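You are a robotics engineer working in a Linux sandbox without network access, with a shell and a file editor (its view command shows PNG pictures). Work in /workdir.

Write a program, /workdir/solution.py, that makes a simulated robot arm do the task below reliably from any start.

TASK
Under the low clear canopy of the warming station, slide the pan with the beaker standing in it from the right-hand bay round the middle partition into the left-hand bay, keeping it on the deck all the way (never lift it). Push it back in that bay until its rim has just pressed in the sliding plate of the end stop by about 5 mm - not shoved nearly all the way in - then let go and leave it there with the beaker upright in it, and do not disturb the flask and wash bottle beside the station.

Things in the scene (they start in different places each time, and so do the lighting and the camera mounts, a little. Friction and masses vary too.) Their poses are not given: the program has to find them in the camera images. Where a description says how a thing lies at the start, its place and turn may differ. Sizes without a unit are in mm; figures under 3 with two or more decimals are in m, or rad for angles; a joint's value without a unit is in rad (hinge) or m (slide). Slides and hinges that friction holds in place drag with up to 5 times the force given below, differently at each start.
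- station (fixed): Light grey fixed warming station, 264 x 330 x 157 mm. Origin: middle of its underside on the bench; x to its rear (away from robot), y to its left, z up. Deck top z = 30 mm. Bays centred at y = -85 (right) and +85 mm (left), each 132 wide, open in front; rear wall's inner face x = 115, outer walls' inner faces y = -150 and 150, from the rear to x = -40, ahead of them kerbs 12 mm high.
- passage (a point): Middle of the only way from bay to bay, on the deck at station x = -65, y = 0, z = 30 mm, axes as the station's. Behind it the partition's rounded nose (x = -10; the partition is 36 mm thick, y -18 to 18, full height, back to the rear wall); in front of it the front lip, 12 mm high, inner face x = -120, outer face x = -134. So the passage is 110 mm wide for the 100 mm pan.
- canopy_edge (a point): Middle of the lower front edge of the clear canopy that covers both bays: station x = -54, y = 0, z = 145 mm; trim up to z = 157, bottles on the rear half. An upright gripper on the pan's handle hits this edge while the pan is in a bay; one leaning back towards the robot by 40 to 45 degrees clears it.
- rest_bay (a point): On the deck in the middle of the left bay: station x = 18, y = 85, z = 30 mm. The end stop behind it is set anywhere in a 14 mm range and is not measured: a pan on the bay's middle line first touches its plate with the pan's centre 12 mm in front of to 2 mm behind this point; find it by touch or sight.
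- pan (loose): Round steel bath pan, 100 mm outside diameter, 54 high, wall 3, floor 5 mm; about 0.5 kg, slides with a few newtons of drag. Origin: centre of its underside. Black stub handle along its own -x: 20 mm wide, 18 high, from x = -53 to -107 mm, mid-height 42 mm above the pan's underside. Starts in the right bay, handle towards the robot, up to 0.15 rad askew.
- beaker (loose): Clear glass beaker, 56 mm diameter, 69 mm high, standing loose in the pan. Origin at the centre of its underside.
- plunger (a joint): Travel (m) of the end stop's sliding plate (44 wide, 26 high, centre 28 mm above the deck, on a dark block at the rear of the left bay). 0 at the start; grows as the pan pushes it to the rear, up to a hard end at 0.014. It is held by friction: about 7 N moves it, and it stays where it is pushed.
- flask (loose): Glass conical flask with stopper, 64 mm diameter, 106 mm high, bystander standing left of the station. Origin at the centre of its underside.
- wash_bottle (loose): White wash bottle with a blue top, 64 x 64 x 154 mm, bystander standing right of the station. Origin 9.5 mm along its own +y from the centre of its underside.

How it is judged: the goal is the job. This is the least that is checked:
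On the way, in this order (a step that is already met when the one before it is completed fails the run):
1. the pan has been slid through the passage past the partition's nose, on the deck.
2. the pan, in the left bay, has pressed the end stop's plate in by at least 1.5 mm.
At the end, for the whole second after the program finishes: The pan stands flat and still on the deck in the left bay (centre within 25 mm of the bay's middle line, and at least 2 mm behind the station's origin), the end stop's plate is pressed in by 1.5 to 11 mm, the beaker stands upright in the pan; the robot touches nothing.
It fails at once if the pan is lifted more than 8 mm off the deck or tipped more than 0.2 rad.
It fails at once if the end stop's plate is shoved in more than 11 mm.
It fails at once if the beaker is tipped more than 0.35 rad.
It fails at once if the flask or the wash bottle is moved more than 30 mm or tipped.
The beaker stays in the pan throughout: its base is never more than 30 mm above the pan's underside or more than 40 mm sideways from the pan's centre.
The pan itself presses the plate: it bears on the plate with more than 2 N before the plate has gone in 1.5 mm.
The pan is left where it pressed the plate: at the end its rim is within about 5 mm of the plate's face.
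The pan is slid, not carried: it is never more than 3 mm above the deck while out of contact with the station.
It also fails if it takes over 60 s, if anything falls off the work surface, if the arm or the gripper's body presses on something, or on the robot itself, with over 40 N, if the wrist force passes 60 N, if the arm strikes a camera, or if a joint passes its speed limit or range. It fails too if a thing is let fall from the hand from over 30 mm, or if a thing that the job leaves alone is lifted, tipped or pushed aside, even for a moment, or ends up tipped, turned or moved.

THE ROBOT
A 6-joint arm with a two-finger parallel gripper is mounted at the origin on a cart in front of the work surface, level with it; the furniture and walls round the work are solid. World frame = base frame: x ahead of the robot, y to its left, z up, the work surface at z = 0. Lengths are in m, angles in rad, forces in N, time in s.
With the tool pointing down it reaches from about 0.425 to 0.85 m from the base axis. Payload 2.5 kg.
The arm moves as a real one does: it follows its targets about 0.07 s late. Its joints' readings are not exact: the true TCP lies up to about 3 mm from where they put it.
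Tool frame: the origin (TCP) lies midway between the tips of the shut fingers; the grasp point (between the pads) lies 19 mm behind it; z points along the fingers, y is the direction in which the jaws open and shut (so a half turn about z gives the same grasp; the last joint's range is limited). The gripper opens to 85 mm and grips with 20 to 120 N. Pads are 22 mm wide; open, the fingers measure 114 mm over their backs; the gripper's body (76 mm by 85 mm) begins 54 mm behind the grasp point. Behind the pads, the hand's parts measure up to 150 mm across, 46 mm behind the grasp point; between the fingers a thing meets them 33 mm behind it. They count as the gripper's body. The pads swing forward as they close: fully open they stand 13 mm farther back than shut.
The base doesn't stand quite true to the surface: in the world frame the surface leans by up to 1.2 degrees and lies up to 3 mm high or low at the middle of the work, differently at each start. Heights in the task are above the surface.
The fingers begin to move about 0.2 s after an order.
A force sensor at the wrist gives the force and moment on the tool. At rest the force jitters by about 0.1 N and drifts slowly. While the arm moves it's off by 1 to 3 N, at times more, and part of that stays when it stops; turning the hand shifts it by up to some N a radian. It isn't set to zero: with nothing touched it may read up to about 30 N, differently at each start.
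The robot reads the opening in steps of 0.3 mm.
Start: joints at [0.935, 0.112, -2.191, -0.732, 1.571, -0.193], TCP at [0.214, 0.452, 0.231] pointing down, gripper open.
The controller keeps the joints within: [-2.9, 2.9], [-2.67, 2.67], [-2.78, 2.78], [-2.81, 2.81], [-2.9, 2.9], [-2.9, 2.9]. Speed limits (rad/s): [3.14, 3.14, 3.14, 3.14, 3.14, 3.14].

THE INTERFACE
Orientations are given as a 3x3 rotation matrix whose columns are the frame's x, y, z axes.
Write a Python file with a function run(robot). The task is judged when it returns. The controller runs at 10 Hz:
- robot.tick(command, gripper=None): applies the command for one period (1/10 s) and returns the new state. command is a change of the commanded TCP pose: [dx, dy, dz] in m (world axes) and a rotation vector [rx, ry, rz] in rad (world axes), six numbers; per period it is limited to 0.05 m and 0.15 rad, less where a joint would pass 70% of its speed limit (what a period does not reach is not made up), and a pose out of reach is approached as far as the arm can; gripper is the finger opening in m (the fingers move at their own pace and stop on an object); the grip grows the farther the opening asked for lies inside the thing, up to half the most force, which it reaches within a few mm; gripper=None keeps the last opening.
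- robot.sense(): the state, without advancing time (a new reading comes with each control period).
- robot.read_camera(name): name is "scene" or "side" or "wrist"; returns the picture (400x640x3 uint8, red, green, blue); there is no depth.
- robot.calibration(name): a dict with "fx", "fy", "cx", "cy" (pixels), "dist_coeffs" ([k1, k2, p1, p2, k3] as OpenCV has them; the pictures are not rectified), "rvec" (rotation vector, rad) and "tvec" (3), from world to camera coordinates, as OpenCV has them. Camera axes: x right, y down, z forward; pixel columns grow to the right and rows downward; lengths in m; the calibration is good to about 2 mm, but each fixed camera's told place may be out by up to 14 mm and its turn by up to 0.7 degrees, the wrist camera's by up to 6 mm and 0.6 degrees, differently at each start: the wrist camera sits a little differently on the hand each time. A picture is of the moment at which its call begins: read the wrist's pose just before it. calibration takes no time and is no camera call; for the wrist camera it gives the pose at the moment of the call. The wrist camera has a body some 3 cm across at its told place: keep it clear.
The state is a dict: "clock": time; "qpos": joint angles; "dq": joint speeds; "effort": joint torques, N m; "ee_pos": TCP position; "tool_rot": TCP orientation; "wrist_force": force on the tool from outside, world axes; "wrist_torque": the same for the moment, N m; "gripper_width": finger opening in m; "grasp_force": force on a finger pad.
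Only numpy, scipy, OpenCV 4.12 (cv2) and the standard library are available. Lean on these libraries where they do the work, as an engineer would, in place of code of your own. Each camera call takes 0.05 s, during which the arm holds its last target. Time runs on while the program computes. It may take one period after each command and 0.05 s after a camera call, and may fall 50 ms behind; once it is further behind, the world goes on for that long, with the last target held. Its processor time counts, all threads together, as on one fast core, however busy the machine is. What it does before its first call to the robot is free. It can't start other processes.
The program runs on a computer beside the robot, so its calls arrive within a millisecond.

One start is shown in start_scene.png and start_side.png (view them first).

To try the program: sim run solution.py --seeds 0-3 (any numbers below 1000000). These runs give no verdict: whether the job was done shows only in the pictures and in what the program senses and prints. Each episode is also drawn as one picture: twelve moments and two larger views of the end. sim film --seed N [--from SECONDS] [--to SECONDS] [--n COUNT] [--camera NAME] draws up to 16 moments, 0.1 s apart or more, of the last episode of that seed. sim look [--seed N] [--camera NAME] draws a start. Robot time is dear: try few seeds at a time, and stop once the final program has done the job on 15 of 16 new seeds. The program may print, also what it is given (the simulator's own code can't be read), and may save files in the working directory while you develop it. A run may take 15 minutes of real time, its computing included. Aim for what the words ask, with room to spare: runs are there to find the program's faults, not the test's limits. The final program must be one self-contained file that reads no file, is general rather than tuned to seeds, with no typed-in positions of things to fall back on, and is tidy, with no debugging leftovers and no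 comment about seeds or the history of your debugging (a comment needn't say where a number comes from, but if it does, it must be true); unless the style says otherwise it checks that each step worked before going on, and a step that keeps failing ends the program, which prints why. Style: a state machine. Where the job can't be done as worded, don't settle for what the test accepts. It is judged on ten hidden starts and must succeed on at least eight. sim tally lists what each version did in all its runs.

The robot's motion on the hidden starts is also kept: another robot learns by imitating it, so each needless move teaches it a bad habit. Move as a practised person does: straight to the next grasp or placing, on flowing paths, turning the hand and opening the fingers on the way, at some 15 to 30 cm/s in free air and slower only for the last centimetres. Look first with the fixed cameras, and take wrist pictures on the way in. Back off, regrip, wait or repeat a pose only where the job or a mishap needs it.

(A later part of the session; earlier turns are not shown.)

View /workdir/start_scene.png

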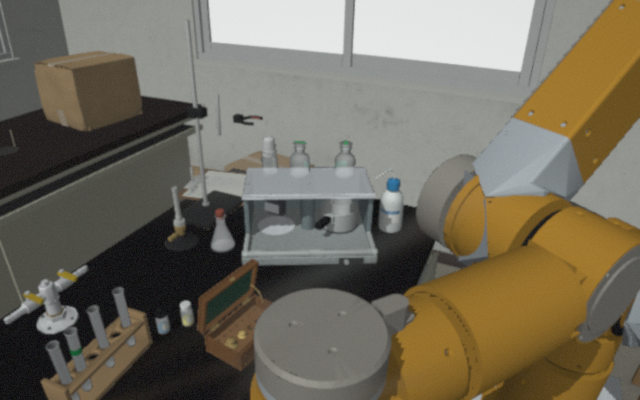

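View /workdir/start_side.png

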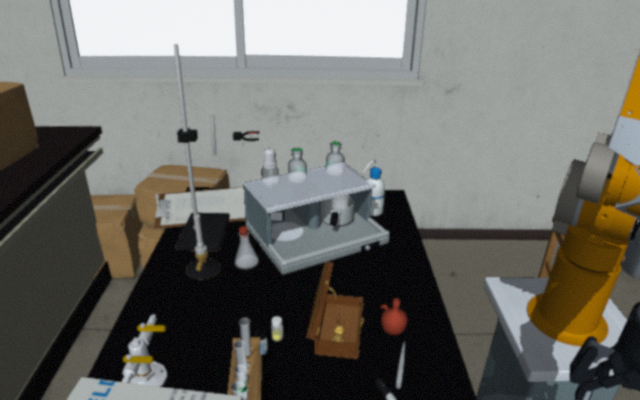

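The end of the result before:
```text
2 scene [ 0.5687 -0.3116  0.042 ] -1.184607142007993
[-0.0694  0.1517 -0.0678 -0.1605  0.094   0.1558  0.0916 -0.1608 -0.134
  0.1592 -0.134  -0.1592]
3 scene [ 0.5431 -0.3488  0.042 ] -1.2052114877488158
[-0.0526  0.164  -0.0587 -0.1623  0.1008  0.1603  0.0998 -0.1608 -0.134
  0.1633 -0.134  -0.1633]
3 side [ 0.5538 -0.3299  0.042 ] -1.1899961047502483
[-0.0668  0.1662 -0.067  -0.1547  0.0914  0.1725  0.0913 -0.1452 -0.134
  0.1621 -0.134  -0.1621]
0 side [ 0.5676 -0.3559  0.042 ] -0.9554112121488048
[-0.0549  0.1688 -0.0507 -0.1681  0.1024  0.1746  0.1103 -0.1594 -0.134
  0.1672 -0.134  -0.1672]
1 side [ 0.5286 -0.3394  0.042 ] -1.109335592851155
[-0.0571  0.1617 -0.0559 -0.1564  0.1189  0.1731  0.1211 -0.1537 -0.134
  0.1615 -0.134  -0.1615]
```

```bash
cd /workdir; cat > lib0.py <<'E'
import numpy as np, cv2, pickle, glob, time
from scipy.spatial.transform import Rotation as Rot
np.set_printoptions(precision=4,suppress=True,linewidth=200)
def rz(a): return Rot.from_rotvec([0,0,a]).as_matrix()
def Kof(c): return np.array([[c['fx'],0,c['cx']],[0,c['fy'],c['cy']],[0,0,1]])
OUT=[(.157,0,-.054,-.165,.165),(.157,0,.118,-.165,.165),(.157,1,.165,-.054,.118),(.157,1,-.165,-.054,.118),
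     (.145,0,-.054,-.165,.165),
     (.042,0,-.134,-.165,.165),(.042,1,.165,-.134,-.04),(.042,1,-.165,-.134,-.04),(0.,0,-.134,-.165,.165)]
def coarse(views):
    cell=.005;n=240
    prep=[]
    for c,im in views:
        g=cv2.undistort(cv2.cvtColor(im,cv2.COLOR_RGB2GRAY),Kof(c),c['dist_coeffs'])
        prep.append((cv2.GaussianBlur(np.sqrt(g.astype(np.float32)),(0,0),.8),Kof(c)@np.c_[cv2.Rodrigues(c['rvec'])[0],c['tvec']]))
    res=[]
    for yaw in np.arange(-1.8,1.8,.05):
        R=rz(yaw);o=np.array([.6,0,0])-R@[n*cell/2,n*cell/2,0];S=[]
        for g,P in prep:
            s=np.zeros((n,n),np.float32);W={}
            for z,ax,at,a,b in OUT:
                if z not in W:
                    H=P@np.vstack([np.c_[R[:,0]*cell,R[:,1]*cell,o+[0,0,z]],[0,0,1]])
                    W[z]=cv2.warpPerspective(g,H,(n,n),flags=cv2.INTER_LINEAR|cv2.WARP_INVERSE_MAP,borderMode=cv2.BORDER_REPLICATE)
                d=np.clip(cv2.Sobel(W[z],-1,1-ax,ax,scale=.25),-1,1);L=round((b-a)/cell)
                e=np.abs(cv2.blur(d,(1,L) if ax==0 else (L,1)))
                m=(at,(a+b)/2) if ax==0 else ((a+b)/2,at)
                s+=np.roll(e,(-round(m[1]/cell),-round(m[0]/cell)),(0,1))
            S.append(s)
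        T=sum(cv2.dilate(s,np.ones((7,7))) for s in S);T=cv2.GaussianBlur(T,(0,0),1)
        _,v,_,l=cv2.minMaxLoc(T);res.append((v,yaw,*(o+R@[l[0]*cell,l[1]*cell,0])[:2]))
    return np.array(sorted(res,reverse=True))
if __name__=='__main__':
    cv2.setNumThreads(1)
    for f in sorted(glob.glob('data/start*')):
        d=pickle.load(open(f,'rb'));t=time.time();r=coarse([d['scene'],d['side']]);print(time.time()-t,r[:3],r[np.abs(r[:,1]-r[0,1])>.3][0])
E
python3 lib0.py
```

```text
0.3710646629333496 [[14.2677 -0.95    0.5723 -0.3395]
 [13.5427 -0.9     0.5752 -0.3388]
 [13.0838 -1.      0.5734 -0.338 ]] [ 7.7413 -1.25    0.5586 -0.3352]
0.3702239990234375 [[14.3337 -1.1     0.5375 -0.3292]
 [14.075  -1.05    0.5379 -0.3238]
 [12.6094 -1.15    0.5343 -0.3307]] [ 7.7863  1.75    0.5586 -0.3886]
0.37309694290161133 [[10.9755 -1.2     0.5813 -0.2969]
 [10.9273 -1.25    0.5886 -0.2988]
 [10.7159 -1.15    0.5825 -0.3036]] [ 7.4815 -0.9     0.6051 -0.296 ]
0.37725305557250977 [[13.868  -1.2     0.5513 -0.3301]
 [13.0882 -1.15    0.5501 -0.3291]
 [12.393  -1.25    0.5522 -0.332 ]] [ 8.1017  1.75    0.5725 -0.381 ]
```

```bash
cd /workdir; sed '/^if __name__/,$d' lib0.py > probe1.py; cat >> probe1.py <<'E'
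def tool(yaw,lean):
    return rz(yaw)@Rot.from_rotvec([0,-lean,0]).as_matrix()@np.diag([1,-1,-1.])
def run(robot):
    s=robot.sense();d={'log':[],'w':[]}
    for n in ('scene','side'): d[n]=(robot.calibration(n),robot.read_camera(n))
    _,yaw,x,y=coarse([d['scene'],d['side']])[0];d['coarse']=(x,y,yaw)
    s=robot.sense();print(s['clock'],x,y,yaw)
    p=s['ee_pos'].copy();R=s['tool_rot'].copy()
    st=lambda v:np.array([x,y,0])+rz(yaw)@v
    def go(pn,Rn,pic):
        nonlocal p,R
        s=robot.tick(np.r_[pn-p,Rot.from_matrix(Rn@R.T).as_rotvec()]);p,R=pn,Rn
        d['log'].append((p,R,s))
        if pic: d['w'].append((s,robot.calibration('wrist'),robot.read_camera('wrist')))
    cyl=lambda p:np.array([np.hypot(p[0],p[1]),np.arctan2(p[1],p[0]),p[2]])
    a=np.r_[cyl(p),np.arctan2(R[1,0],R[0,0]),0];e=st([-.2,-.03,.21]);b=np.r_[cyl(e),yaw,.76]
    for i in range(1,36):
        u=i/35;u=u*u*(3-2*u);v=a+(b-a)*u
        go(np.array([v[0]*np.cos(v[1]),v[0]*np.sin(v[1]),v[2]]),tool(v[3],v[4]),i in(22,25,28,31))
    for i in range(4):go(p,R,i==3)
    for tgt in ([-.15,-.075,.17],[-.11,-.085,.125]):
        e=p;f=st(tgt)
        for i in range(1,9):
            u=i/8;u=u*u*(3-2*u);go(e+(f-e)*u,R,i==4)
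        for i in range(4):go(p,R,i==3)
    pickle.dump(d,open('/workdir/data/p1_%.3f.pkl'%x,'wb'))
    for p_,R_,s in d['log'][::4]:print('%.2f'%s['clock'],s['qpos'],(s['ee_pos']-p_)*1000,s['wrist_force'])
E
sim run probe1.py --seeds 0-2; ls pics data
```

```text
seed 0: ran (8.57 s, 0.42 s of it while the program computed)
  peaks (forces smoothed over 0.04 s; joint_speed as a share of its limit): {'wrist_N': 3.86, 'joint_speed': 0.27}
  printed:
    0.525 0.5512972996136432 -0.3300803644191469 -1.1999999999999995
    0.62 [ 0.9349  0.1164 -2.203  -0.7405  1.5709 -0.1925] [-0.7187  1.4296  0.8465] [  6.6771  14.9485 -24.2446]
    1.02 [ 0.8707  0.1104 -2.2487 -0.8351  1.5752 -0.1567] [-5.2127  7.811   5.9468] [  8.7623  15.2566 -23.562 ]
    1.43 [ 0.723   0.1182 -2.3359 -1.0106  1.5772 -0.0686] [-8.4873 13.028   7.8652] [  8.8202  13.6063 -24.8147]
    1.82 [ 0.5279  0.1704 -2.4451 -1.2802  1.5535  0.0646] [-8.113  18.1905  8.3704] [ 10.0003  13.3615 -22.4583]
    2.23 [ 0.321   0.29   -2.5416 -1.6128  1.4842  0.2287] [-4.3808 21.8278  8.6968] [ 10.1345  10.8418 -21.5067]
    2.62 [ 0.1304  0.4599 -2.5959 -1.9341  1.3644  0.4027] [ 0.9087 22.4873  8.6311] [ 11.4545   8.9123 -21.5551]
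    3.08 [-0.0283  0.6166 -2.6057 -2.157   1.2146  0.5642] [ 4.9118 20.3258  8.1062] [ 10.5698   9.371  -19.9981]
    3.58 [-0.1487  0.7179 -2.5929 -2.2611  1.0723  0.6963] [ 6.1598 15.8491  7.676 ] [  9.9663   8.8153 -20.0133]
    4.03 [-0.2246  0.7656 -2.5784 -2.2869  0.9781  0.7776] [4.5484 8.5527 6.8189] [  8.6584   7.3984 -20.3229]
    4.42 [-0.241   0.7742 -2.5749 -2.2889  0.9579  0.7956] [2.7367 3.6271 6.6038] [  8.852    6.5066 -20.5613]
    4.88 [-0.254   0.7995 -2.5741 -2.3252  0.9642  0.7805] [ 4.9129  8.7145 10.8249] [  9.1965   6.8949 -19.6848]
    5.33 [-0.3725  1.0002 -2.5465 -2.5616  1.0254  0.6618] [ 5.5831 10.1546 11.1955] [  8.8377   6.8446 -21.2087]
    5.72 [-0.4215  1.0706 -2.5272 -2.6344  1.0533  0.6151] [2.6711 3.3824 6.2565] [  9.0764   6.1133 -20.5373]
    6.17 [-0.4274  1.0824 -2.5172 -2.643   1.0585  0.6068] [ 2.895   7.3316 11.3967] [  8.5814   6.9587 -18.786 ]
    6.62 [-0.4904  1.1991 -2.4172 -2.6838  1.0939  0.5508] [ 2.224   7.7473 11.1885] [  8.5629   6.4908 -20.2376]
    7.03 [-0.5136  1.2392 -2.376  -2.6915  1.1078  0.5301] [2.5467 3.5333 6.2732] [  8.7676   6.5248 -20.639 ]
seed 1: ran (8.58 s, 0.43 s of it while the program computed)
  peaks (forces smoothed over 0.04 s; joint_speed as a share of its limit): {'wrist_N': 4.57, 'joint_speed': 0.33}
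  printed:
    0.5333 0.5722861922069478 -0.3394583109272916 -0.9499999999999993
    0.63 [ 0.935   0.1164 -2.1935 -0.7352  1.571  -0.1925] [-0.9159  1.3807  0.7526] [  1.8259 -12.8411  -6.702 ]
    1.03 [ 0.8658  0.1094 -2.2414 -0.8211  1.5761 -0.1724] [-7.1002  6.0978  3.4417] [  0.7823 -14.0321  -5.1378]
    1.43 [ 0.7046  0.1142 -2.3322 -0.9967  1.5833 -0.1226] [-10.2524  11.4661   5.3021] [  3.4659 -12.338   -7.9327]
    1.83 [ 0.4853  0.1625 -2.4492 -1.2715  1.5809 -0.0465] [-9.626  17.2042  5.859 ] [  0.2587 -13.1714  -4.1723]
    2.23 [ 0.242   0.2881 -2.5614 -1.6356  1.5523  0.0487] [-5.0977 20.8565  6.285 ] [  1.1719 -12.9678  -7.7066]
    2.63 [ 0.0062  0.4986 -2.6364 -2.0458  1.4919  0.1508] [ 0.974  21.0108  6.2702] [ -1.9773 -12.9098  -6.3806]
    3.08 [-0.1971  0.7321 -2.6577 -2.4066  1.4062  0.2444] [ 5.7078 17.6779  5.8961] [ -3.6978 -12.1587  -8.8132]
    3.58 [-0.3499  0.9092 -2.6434 -2.6435  1.3171  0.3166] [ 6.5591 12.8731  5.1259] [-3.7535 -8.5129 -8.2551]
    4.03 [-0.4407  1.0036 -2.6226 -2.7557  1.2507  0.3575] [3.8082 6.0304 4.2406] [-3.8933 -9.395  -8.5364]
    4.43 [-0.4602  1.0231 -2.6175 -2.7765  1.2359  0.3661] [1.0473 1.1141 3.5184] [ -3.822  -10.1991  -8.0083]
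    4.88 [-0.4744  1.0386 -2.609  -2.7888  1.2458  0.3538] [1.8102 6.6795 7.156 ] [-3.3934 -9.3626 -7.2342]
    5.33 [-0.5923  1.1298 -2.5198 -2.8089  1.3215  0.2637] [5.2236 7.0619 8.4208] [ -4.2476 -10.4086  -7.9658]
    5.73 [-0.6363  1.1617 -2.4823 -2.8089  1.351   0.2307] [ 5.1033 -0.133   4.1728] [-4.0883 -9.9755 -8.0662]
    6.18 [-0.6388  1.1692 -2.4688 -2.8089  1.3547  0.2266] [4.8676 3.7113 9.7203] [-3.6831 -9.5609 -7.2834]
    6.63 [-0.6791  1.2461 -2.3515 -2.7779  1.3802  0.1979] [ 3.8541  4.0099 11.75  ] [ -3.6646 -10.5977  -7.7621]
    7.03 [-0.6932  1.2747 -2.3041 -2.7567  1.3898  0.1874] [5.2683 0.0988 5.6226] [-3.6245 -9.9818 -8.0623]
seed 2: ran (8.56 s, 0.41 s of it while the program computed)
  peaks (forces smoothed over 0.04 s; joint_speed as a share of its limit): {'wrist_N': 3.64, 'joint_speed': 0.25}
  printed:
    0.5083 0.5813317079627988 -0.2969452725207353 -1.1999999999999995
    0.61 [ 0.9349  0.1165 -2.2029 -0.7404  1.5709 -0.1925] [-0.6934  1.3366  0.8021] [ -0.9008  -4.8325 -20.8449]
    1.01 [ 0.8747  0.1124 -2.2461 -0.8345  1.5749 -0.1527] [-4.9527  7.3013  5.9953] [ -1.0541  -4.8734 -19.6958]
    1.41 [ 0.7368  0.1255 -2.327  -1.0089  1.576  -0.0549] [-8.3915 12.2114  7.8211] [ -0.4423  -7.0002 -21.8924]
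    1.81 [ 0.5567  0.1832 -2.4262 -1.2732  1.5469  0.0925] [-8.3691 16.9557  8.2675] [ -0.5519  -4.7539 -21.6347]
    2.21 [ 0.3683  0.3014 -2.5083 -1.586   1.4682  0.2733] [-5.3143 20.5843  8.5169] [ -1.6074  -4.2208 -21.0212]
    2.61 [ 0.1966  0.4541 -2.5463 -1.8644  1.3365  0.4641] [-0.6494 21.6452  8.414 ] [ -2.4806  -4.7849 -20.6218]
    3.06 [ 0.0536  0.5828 -2.5445 -2.0312  1.1765  0.6415] [ 2.5187 20.1738  7.487 ] [ -3.2488  -6.0997 -20.2941]
    3.56 [-0.0577  0.6587 -2.522  -2.0842  1.0292  0.7885] [ 4.6217 16.0589  7.4669] [ -2.2756  -1.955  -20.1193]
    4.01 [-0.1296  0.6905 -2.5027 -2.0773  0.934   0.8806] [3.9507 8.5954 6.9831] [ -1.9364  -4.0721 -21.2008]
    4.41 [-0.1453  0.6954 -2.4983 -2.0711  0.9138  0.9011] [2.7046 3.6127 6.6383] [ -2.8824  -4.9317 -20.4583]
    4.86 [-0.157   0.7186 -2.4987 -2.1062  0.9186  0.8866] [ 5.3868  8.6207 10.7245] [ -1.9558  -3.9215 -20.0644]
    5.31 [-0.2657  0.914  -2.4959 -2.3641  0.969   0.7699] [ 5.4654 10.1358 10.6014] [ -3.0791  -4.0667 -22.0563]
    5.71 [-0.3111  0.9877 -2.4846 -2.4516  0.9928  0.7233] [2.6408 3.3462 5.8995] [ -2.631   -5.0767 -20.8568]
    6.16 [-0.3168  1.0011 -2.4763 -2.4653  0.9975  0.7145] [ 2.8547  7.4522 11.5131] [ -2.6182  -4.0013 -19.7405]
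    6.61 [-0.3794  1.1328 -2.387  -2.5371  1.0303  0.6543] [ 2.3135  7.9392 11.5107] [ -2.9037  -5.6809 -21.4908]
    7.01 [-0.4031  1.179  -2.3488 -2.5556  1.0434  0.6319] [2.5625 3.5966 6.298 ] [ -2.7503  -4.796  -20.7781]
seed 0 drawn, picture: /workdir/pics/film_7_0.png
seed 1 drawn, picture: /workdir/pics/film_7_1.png
seed 2 drawn, picture: /workdir/pics/film_7_2.png
3 run
data:
p1_0.551.pkl
p1_0.572.pkl
p1_0.581.pkl
start_1799188073996.pkl
start_1799188074001.pkl
start_1799188074020.pkl
start_1799188074021.pkl

pics:
film_7_0.png
film_7_1.png
film_7_2.png
look_1.png
```

```bash
cd /workdir; cat > v2.py <<'E'
from lib0 import *
rows=[]
for f in sorted(glob.glob('data/p1*')):
    d=pickle.load(open(f,'rb'));rows.append(np.vstack([d['w'][i][2] for i in (0,2,4,6,8)]))
cv2.imwrite('a.png',np.hstack(rows)[...,::-1])
E
python3 v2.py
```

View /workdir/a.png

View /workdir/pics/film_7_1.png

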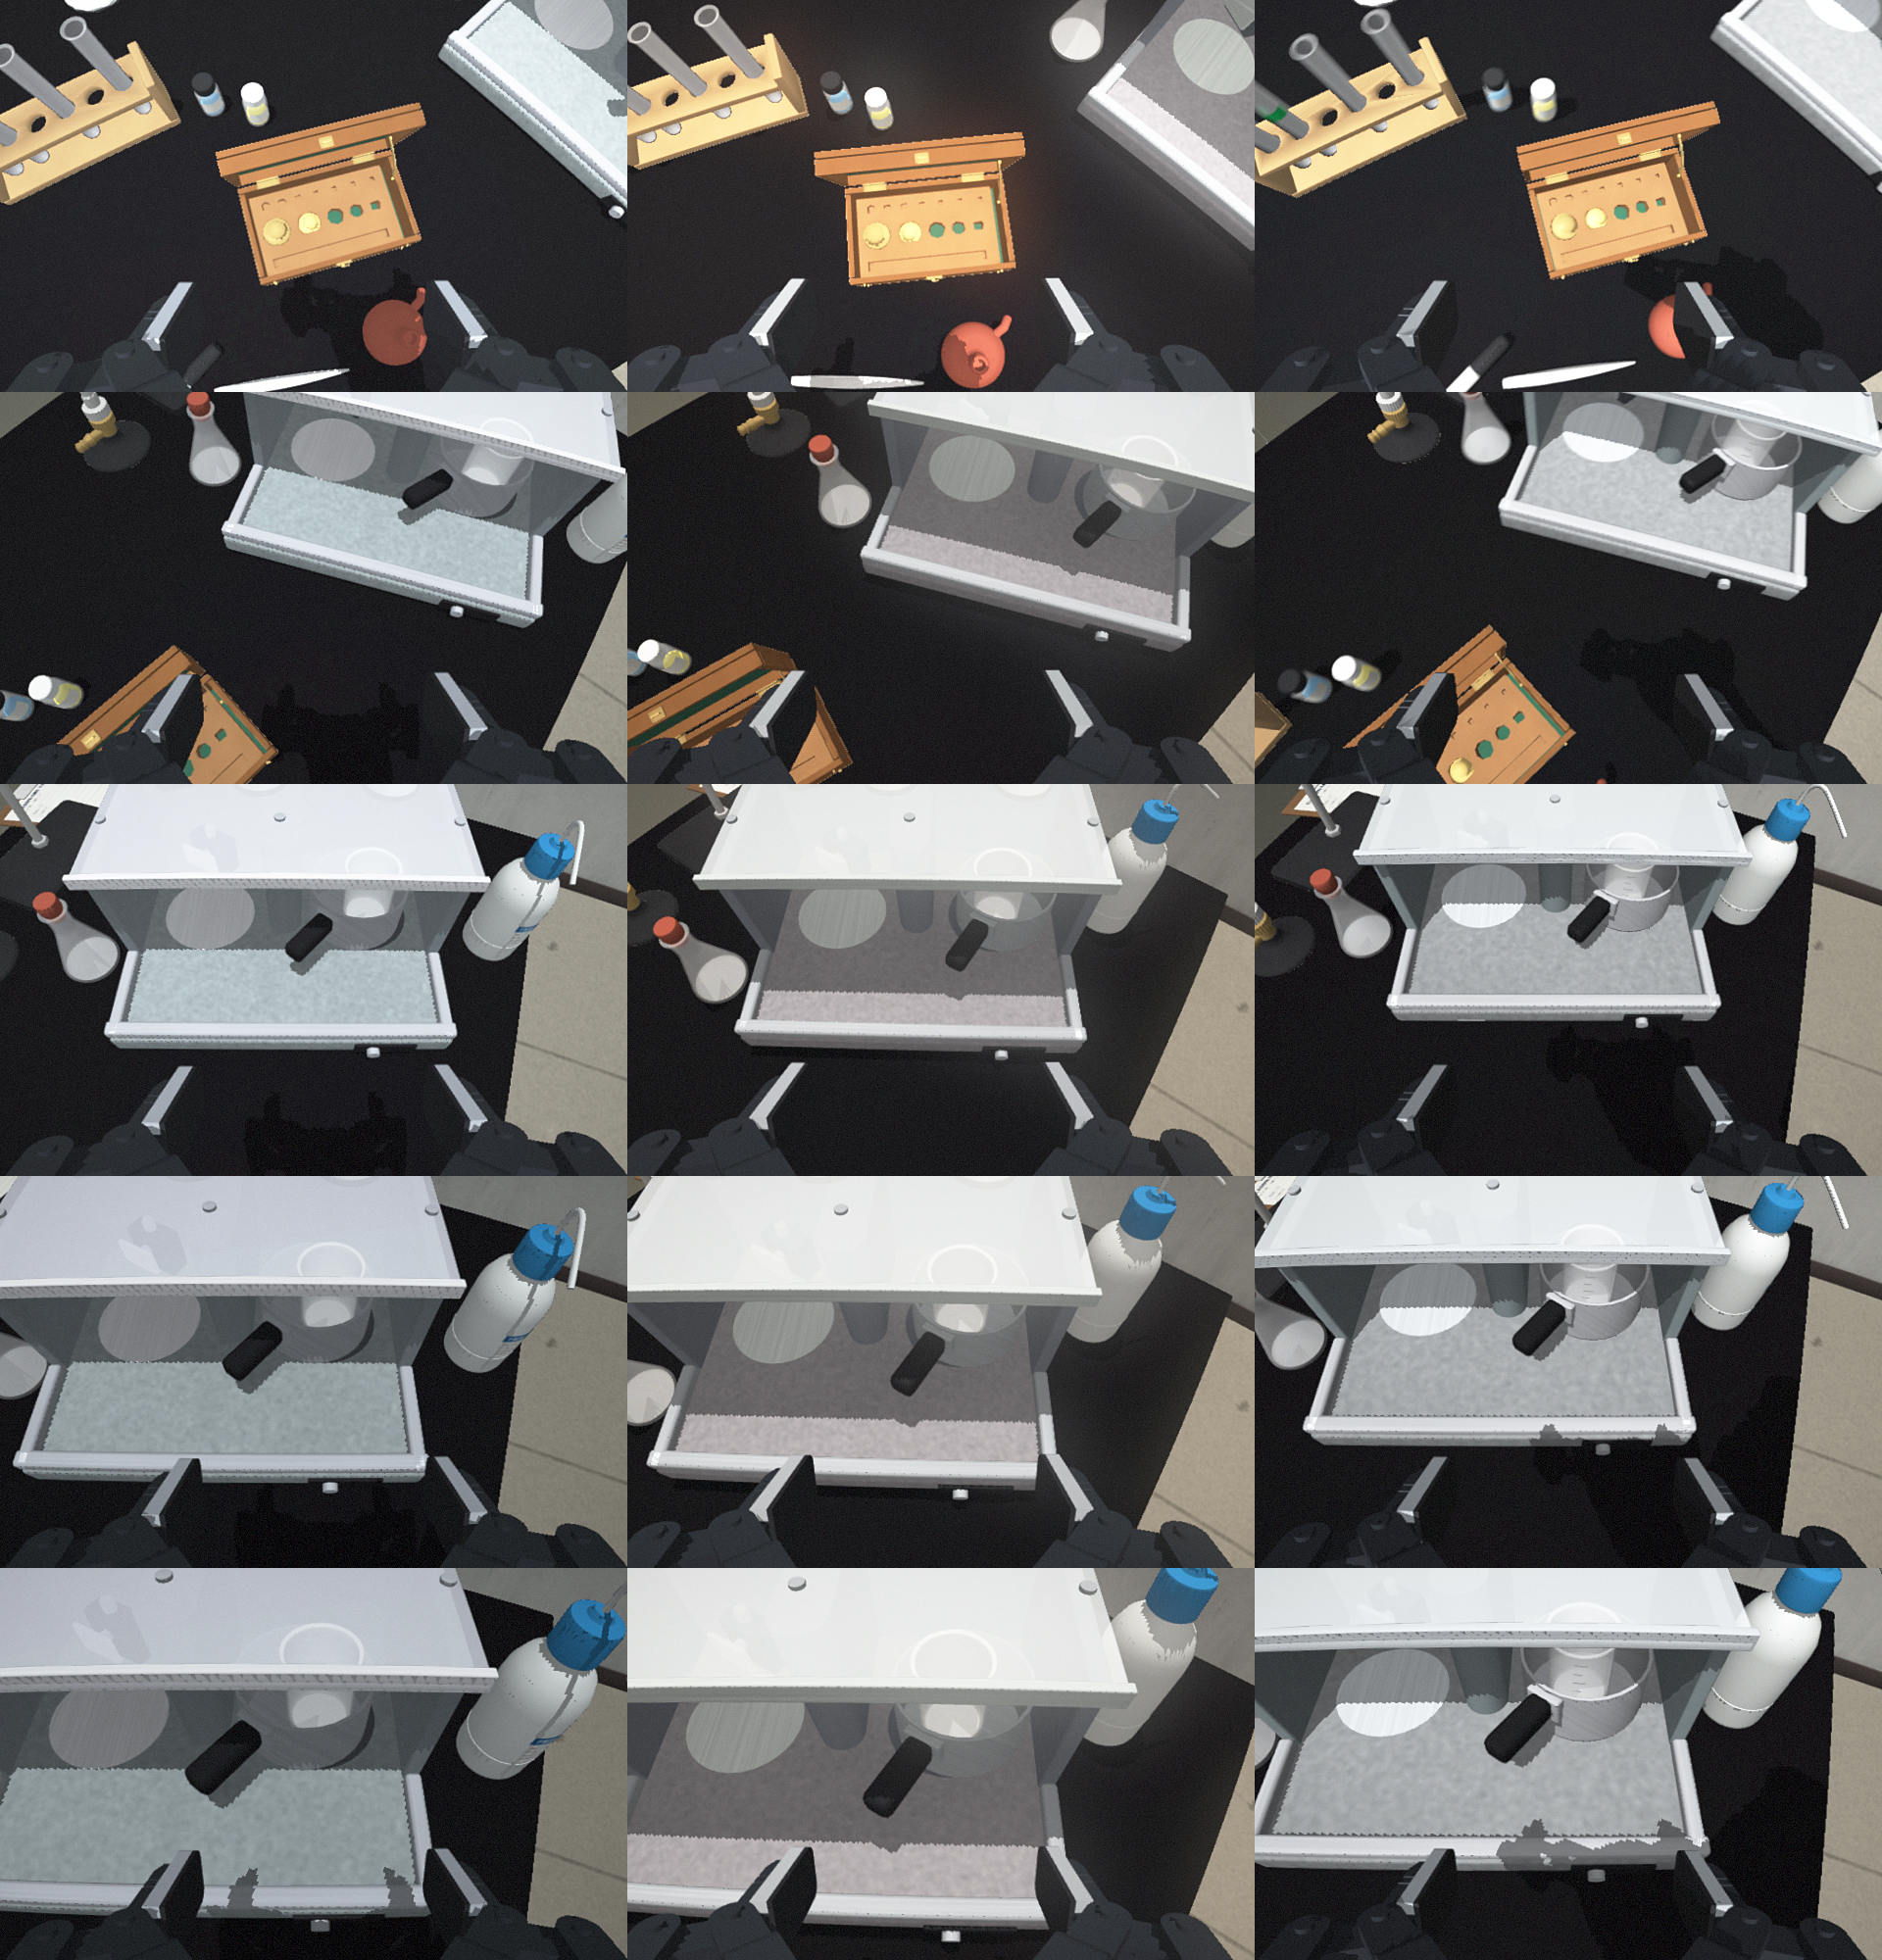

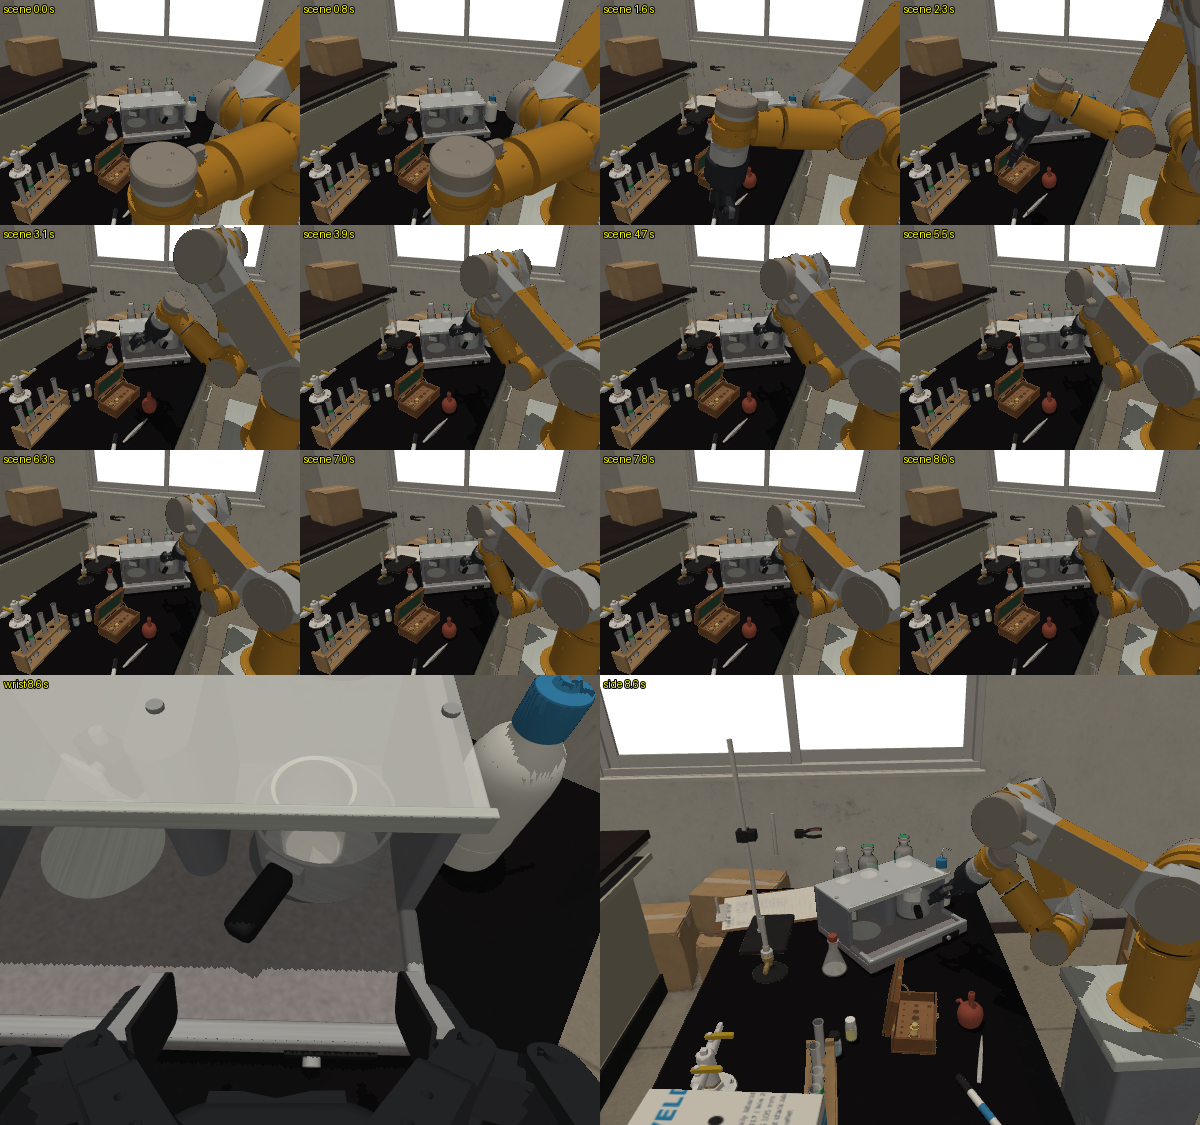

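```bash
cd /workdir; cat > kin.py <<'E'
from lib0 import *
from scipy.optimize import least_squares
S=[s for f in sorted(glob.glob('data/p1*')) for _,_,s in pickle.load(open(f,'rb'))['log']]
Q=np.array([s['qpos'] for s in S]);P=np.array([s['ee_pos'] for s in S]);RR=np.array([s['tool_rot'] for s in S])
import itertools
E=np.eye(3);ax=[s*E[i] for i in range(3) for s in(1,-1)]
best=[]
for c in itertools.product(range(6),repeat=5):
    A=[E[2]]+[ax[i] for i in c];R=Rot.identity()
    for j in range(6):R=R*Rot.from_rotvec(Q[::15,j,None]*A[j])
    M=(R.inv()*Rot.from_matrix(RR[::15])).as_matrix();best.append((M.std(0).sum(),c,M[0]))
best.sort(key=lambda b:b[0])
for b in best[:3]:print(b)
A=[E[2]]+[ax[i] for i in best[0][1]];R=Rot.identity();C=[]
for j in range(6):R=R*Rot.from_rotvec(Q[:,j,None]*A[j]);C.append(R.as_matrix())
C=np.concatenate(C,2).reshape(-1,18);x=np.linalg.lstsq(C,P.ravel(),rcond=1e-8)[0];print(A,x.reshape(6,3),np.abs(C@x-P.ravel()).max())
E
python3 kin.py
cat > v3.py <<'E'
from lib0 import *
rows=[]
for f in sorted(glob.glob('data/p1*')):
    d=pickle.load(open(f,'rb'));rows.append(cv2.resize(d['w'][4][2][50:300,40:540],None,fx=3,fy=3,interpolation=cv2.INTER_CUBIC))
cv2.imwrite('a.png',np.vstack(rows)[...,::-1])
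E
python3 v3.py
```

View /workdir/a.png

```text
(np.float64(1.4760878269390019e-15), (2, 3, 2, 4, 3), array([[ 0., -1., -0.],
       [ 0.,  0., -1.],
       [ 1.,  0.,  0.]]))
(np.float64(0.8411959829477004), (2, 2, 2, 1, 3), array([[-0.9551,  0.0087, -0.2961],
       [ 0.2961,  0.0577, -0.9534],
       [ 0.0088, -0.9983, -0.0577]]))
(np.float64(0.9472804335579571), (2, 3, 2, 1, 2), array([[ 0.0366, -0.1877,  0.9816],
       [-0.9816, -0.1912, -0.    ],
       [ 0.1877, -0.9634, -0.1912]]))
[array([0., 0., 1.]), array([0., 1., 0.]), array([-0., -1., -0.]), array([0., 1., 0.]), array([0., 0., 1.]), array([-0., -1., -0.])] [[ 0.      0.0239  0.3138]
 [ 0.      0.0239  0.354 ]
 [ 0.      0.0239  0.3016]
 [ 0.      0.0239  0.1135]
 [-0.     -0.1164  0.1135]
 [ 0.     -0.1164  0.    ]] 8.326672684688674e-16
```

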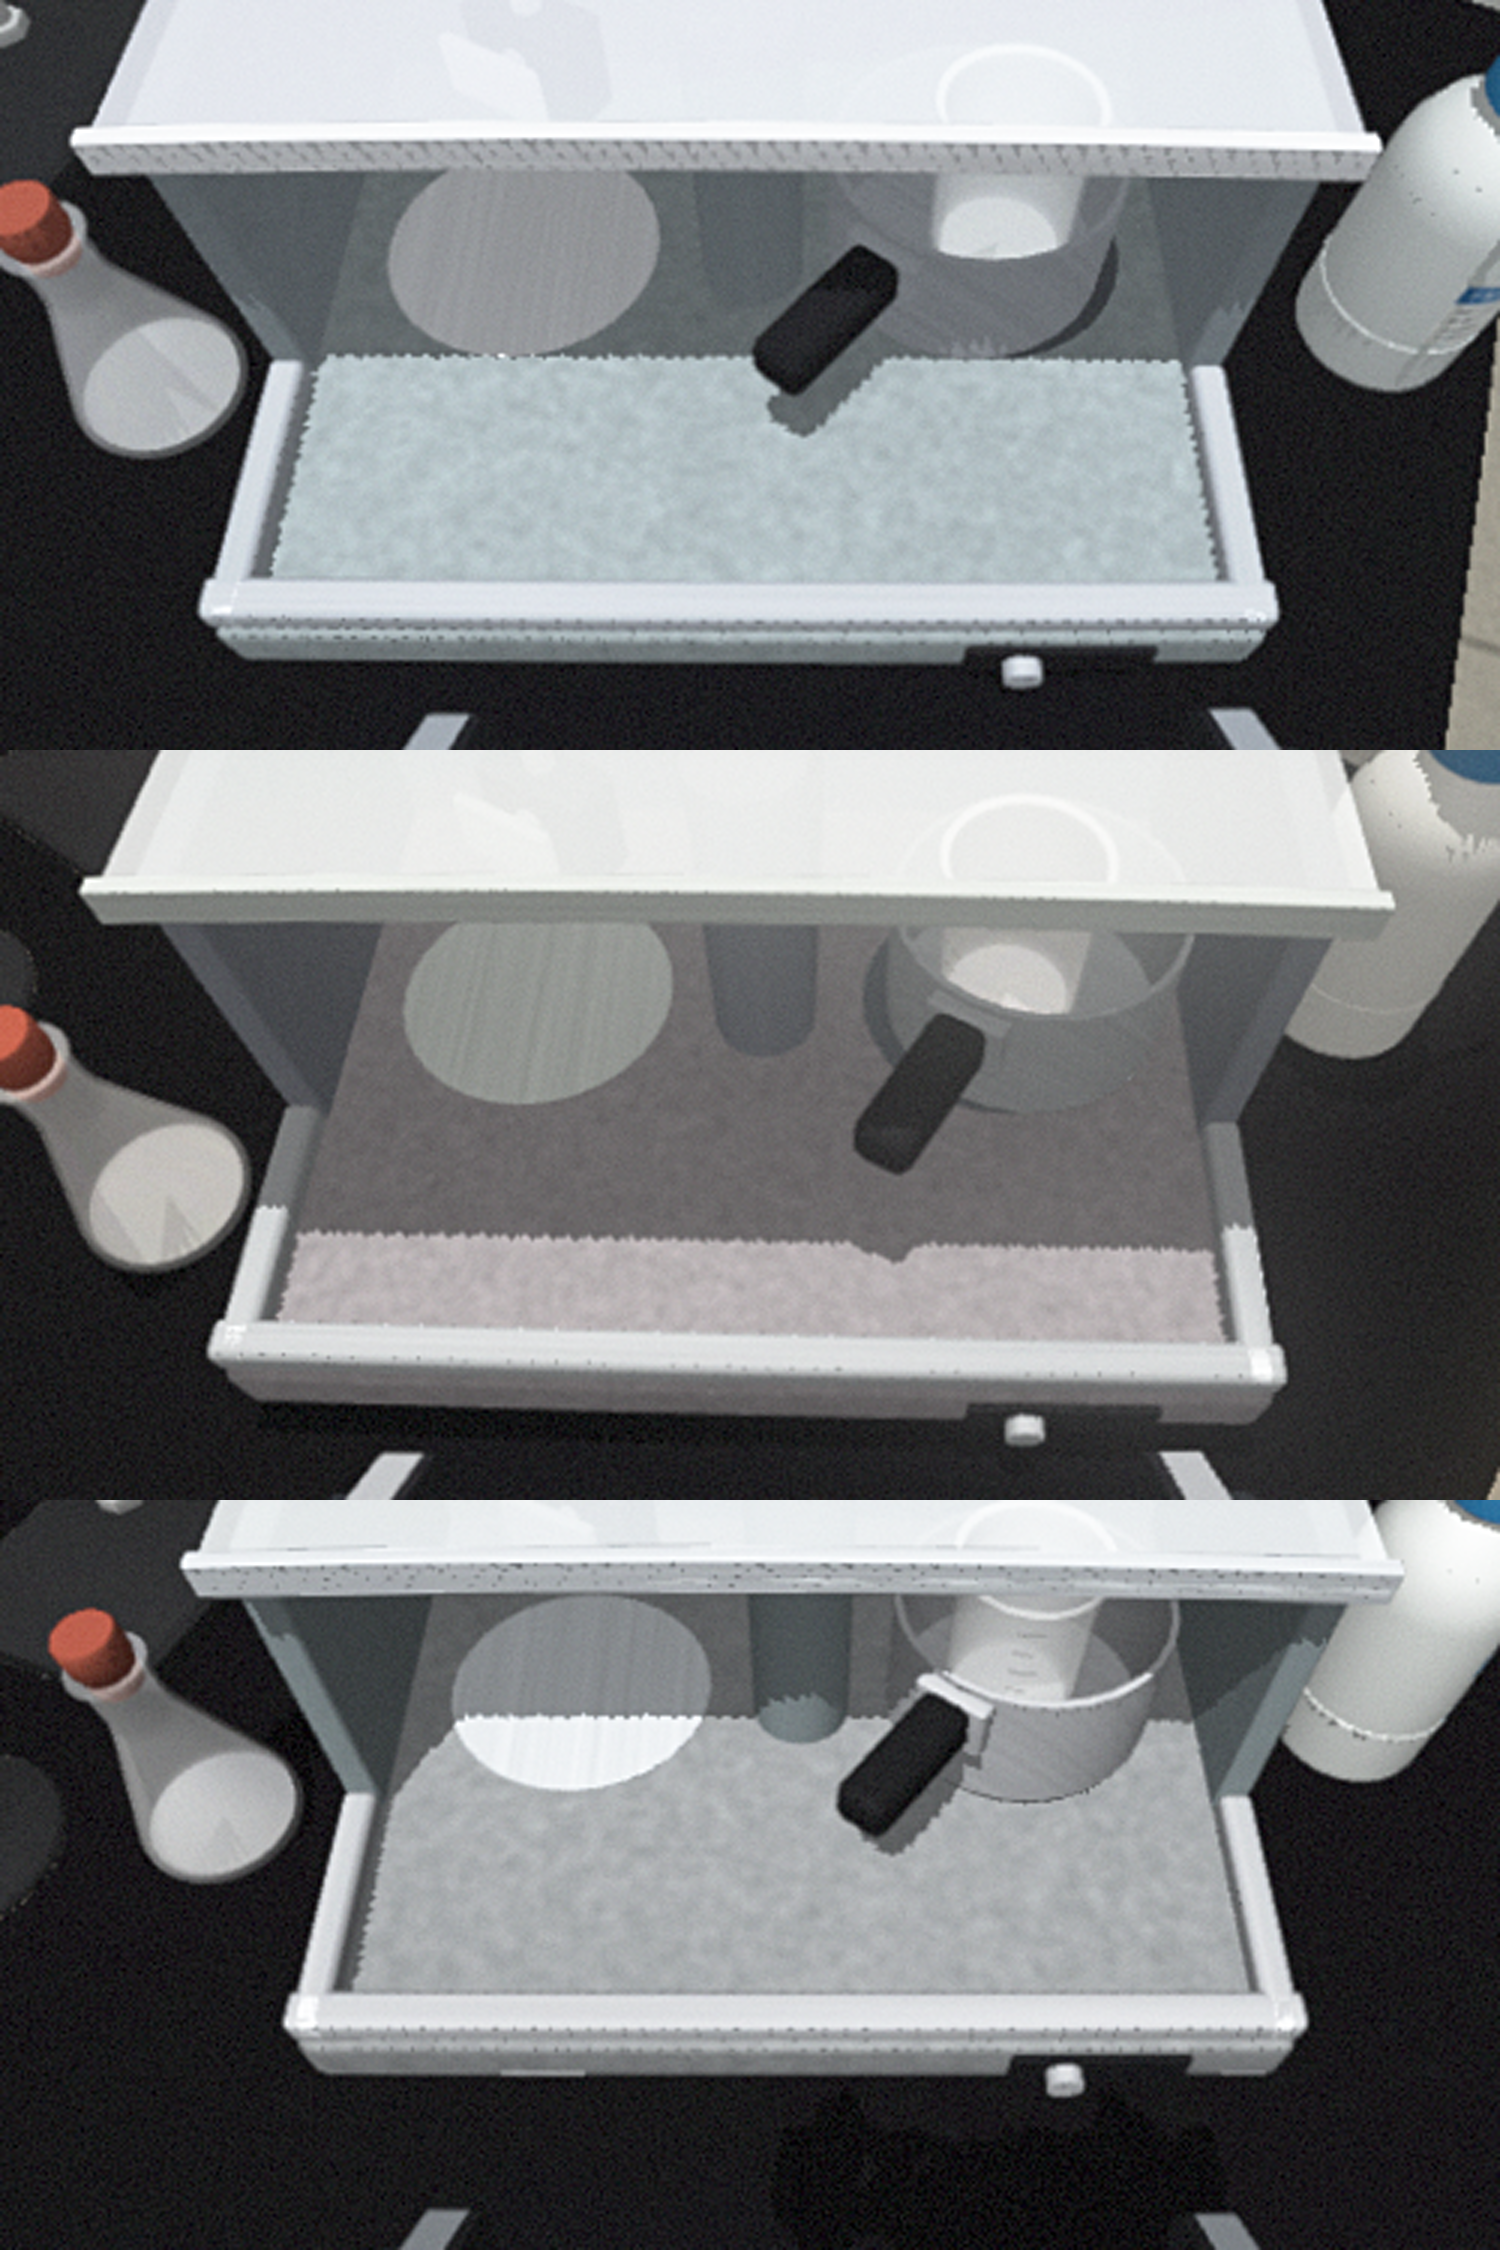

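```bash
cd /workdir; cat > kin2.py <<'E'
from lib0 import *
from scipy.optimize import least_squares
A=np.array([[0,0,1],[0,1,0],[0,-1,0],[0,1,0],[0,0,1],[0,-1,0.]]);L=np.array([[0,0,.3138],[0,0,.354],[0,0,.3016],[0,.0956,0],[0,0,.227],[0,-.2328,0]]);M=np.array([[0,-1,0],[0,0,-1],[1,0,0.]])
def fk(q):
    R=np.eye(3);p=np.zeros(3);P=[]
    for j in range(6):R=R@cv2.Rodrigues(q[j]*A[j])[0];p=p+R@L[j];P.append(p)
    return np.array(P),R@M
def ik(p,R,q=np.array([-.2,.9,-2.4,-2.2,1,.7])):
    def f(q):P,r=fk(q);return np.r_[P[-1]-p,(r-R).ravel()*.2]
    return least_squares(f,q).x
def tool(yaw,lean): return rz(yaw)@Rot.from_rotvec([0,-lean,0]).as_matrix()@np.diag([1,-1,-1.])
if __name__=='__main__':
  for st in [(.572,-.345,-.95),(.53,-.31,-.95),(.55,-.33,-1.2)]:
    print(st)
    for pan in [(.02,-.085),(-.065,-.05),(-.065,0),(-.065,.05),(-.03,.085),(.02,.085)]:
      for lean in (.7,):
        o=[]
        for ry in (-.6,-.4,-.2,0):
            R=tool(st[2]+ry,lean);g=np.r_[st[:2],0]+rz(st[2])@(np.r_[pan,.072]+rz(ry)@[-.085,0,0]);q=ik(g+R[:,2]*.012,R);P=fk(q)[0]
            o.append('q3 %.2f q4 %.2f w(%.2f %.2f %.3f)'%(q[2],q[3],*P[3]))
        print('%14s'%(pan,),' | '.join(o))
E
python3 kin2.py
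```

```bash
cd /workdir; for s in 10 11 12 13 14 15 16 17 18 19 20 21; do sim look --seed $s --camera side; done; python3 -c "
import cv2,glob,os,numpy as np
fs=sorted(glob.glob('pics/look*'),key=os.path.getmtime)[-12:];I=[cv2.imread(f) for f in fs];print(I[0].shape);h,w=I[0].shape[:2]
I=[cv2.resize(i[int(h*.28):int(h*.92),int(w*.25):int(w*.75)],(480,384)) for i in I];cv2.imwrite('a.png',np.vstack([np.hstack(I[i:i+4]) for i in(0,4,8)]))"
```

View /workdir/a.png

```text
(0.572, -0.345, -0.95)
(0.02, -0.085) q3 -1.97 q4 -1.98 w(0.33 -0.08 0.150) | q3 -2.01 q4 -2.24 w(0.30 -0.08 0.124) | q3 -2.04 q4 -2.43 w(0.28 -0.09 0.106) | q3 -2.07 q4 -2.56 w(0.25 -0.11 0.096)
(-0.065, -0.05) q3 -2.17 q4 -2.04 w(0.29 -0.01 0.170) | q3 -2.20 q4 -2.36 w(0.26 -0.01 0.137) | q3 -2.22 q4 -2.61 w(0.24 -0.02 0.114) | q3 -2.24 q4 -2.78 w(0.22 -0.03 0.100)
   (-0.065, 0) q3 -2.09 q4 -1.85 w(0.32 0.00 0.182) | q3 -2.14 q4 -2.18 w(0.29 -0.00 0.148) | q3 -2.16 q4 -2.45 w(0.26 -0.01 0.121) | q3 -2.18 q4 -2.64 w(0.24 -0.02 0.104)
(-0.065, 0.05) q3 -1.98 q4 -1.66 w(0.35 0.02 0.194) | q3 -2.05 q4 -2.00 w(0.32 0.01 0.158) | q3 -2.08 q4 -2.28 w(0.29 0.01 0.129) | q3 -2.11 q4 -2.49 w(0.27 -0.01 0.109)
(-0.03, 0.085) q3 -1.80 q4 -1.50 w(0.40 0.01 0.195) | q3 -1.88 q4 -1.83 w(0.37 0.00 0.159) | q3 -1.93 q4 -2.10 w(0.34 -0.01 0.131) | q3 -1.97 q4 -2.31 w(0.32 -0.02 0.110)
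 (0.02, 0.085) q3 -1.66 q4 -1.45 w(0.44 -0.02 0.186) | q3 -1.74 q4 -1.75 w(0.40 -0.03 0.152) | q3 -1.79 q4 -2.00 w(0.38 -0.04 0.126) | q3 -1.83 q4 -2.19 w(0.35 -0.05 0.107)
(0.53, -0.31, -0.95)
(0.02, -0.085) q3 -2.15 q4 -2.15 w(0.28 -0.05 0.153) | q3 -2.17 q4 -2.43 w(0.26 -0.05 0.125) | q3 -2.19 q4 -2.64 w(0.23 -0.06 0.106) | q3 -2.21 q4 -2.77 w(0.21 -0.07 0.096)
(-0.065, -0.05) q3 -2.33 q4 -2.20 w(0.24 0.01 0.175) | q3 -2.35 q4 -2.55 w(0.21 0.01 0.141) | q3 -2.35 q4 -2.82 w(0.19 0.01 0.116) | q3 -2.35 q4 -3.01 w(0.17 -0.00 0.100)
   (-0.065, 0) q3 -2.25 q4 -1.97 w(0.27 0.03 0.190) | q3 -2.29 q4 -2.33 w(0.24 0.03 0.154) | q3 -2.30 q4 -2.63 w(0.22 0.02 0.125) | q3 -2.31 q4 -2.85 w(0.20 0.01 0.105)
(-0.065, 0.05) q3 -2.15 q4 -1.75 w(0.31 0.04 0.203) | q3 -2.21 q4 -2.12 w(0.27 0.04 0.165) | q3 -2.23 q4 -2.43 w(0.25 0.03 0.134) | q3 -2.25 q4 -2.67 w(0.23 0.02 0.111)
(-0.03, 0.085) q3 -1.98 q4 -1.59 w(0.36 0.03 0.203) | q3 -2.05 q4 -1.94 w(0.32 0.03 0.166) | q3 -2.09 q4 -2.24 w(0.29 0.02 0.135) | q3 -2.12 q4 -2.47 w(0.27 0.01 0.113)
 (0.02, 0.085) q3 -1.85 q4 -1.55 w(0.39 0.00 0.193) | q3 -1.92 q4 -1.88 w(0.36 0.00 0.157) | q3 -1.97 q4 -2.15 w(0.33 -0.01 0.129) | q3 -2.00 q4 -2.35 w(0.31 -0.02 0.109)
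(0.55, -0.33, -1.2)
(0.02, -0.085) q3 -2.05 q4 -1.70 w(0.33 -0.06 0.197) | q3 -2.12 q4 -2.05 w(0.30 -0.05 0.161) | q3 -2.15 q4 -2.34 w(0.27 -0.05 0.131) | q3 -2.17 q4 -2.57 w(0.25 -0.06 0.110)
(-0.065, -0.05) q3 -2.16 q4 -1.57 w(0.32 0.00 0.227) | q3 -2.24 q4 -1.97 w(0.28 0.01 0.188) | q3 -2.28 q4 -2.33 w(0.25 0.01 0.152) | q3 -2.29 q4 -2.62 w(0.22 0.00 0.124)
   (-0.065, 0) q3 -2.01 q4 -1.37 w(0.36 0.01 0.237) | q3 -2.12 q4 -1.75 w(0.32 0.01 0.198) | q3 -2.17 q4 -2.11 w(0.28 0.02 0.161) | q3 -2.20 q4 -2.41 w(0.26 0.01 0.131)
(-0.065, 0.05) q3 -1.85 q4 -1.18 w(0.40 0.02 0.246) | q3 -1.98 q4 -1.55 w(0.36 0.02 0.207) | q3 -2.05 q4 -1.91 w(0.32 0.02 0.170) | q3 -2.09 q4 -2.21 w(0.30 0.02 0.138)
(-0.03, 0.085) q3 -1.66 q4 -1.07 w(0.45 -0.00 0.243) | q3 -1.80 q4 -1.43 w(0.41 0.01 0.204) | q3 -1.89 q4 -1.77 w(0.37 0.01 0.168) | q3 -1.94 q4 -2.05 w(0.34 -0.00 0.137)
 (0.02, 0.085) q3 -1.55 q4 -1.07 w(0.47 -0.03 0.232) | q3 -1.69 q4 -1.43 w(0.43 -0.03 0.193) | q3 -1.77 q4 -1.74 w(0.40 -0.03 0.158) | q3 -1.83 q4 -2.00 w(0.37 -0.04 0.130)
```

```text
picture: /workdir/pics/look_3.png
picture: /workdir/pics/look_4.png
picture: /workdir/pics/look_5.png
picture: /workdir/pics/look_6.png
picture: /workdir/pics/look_7.png
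picture: /workdir/pics/look_8.png
picture: /workdir/pics/look_9.png
picture: /workdir/pics/look_10.png
picture: /workdir/pics/look_11.png
picture: /workdir/pics/look_12.png
picture: /workdir/pics/look_13.png
picture: /workdir/pics/look_14.png
(400, 640, 3)
```

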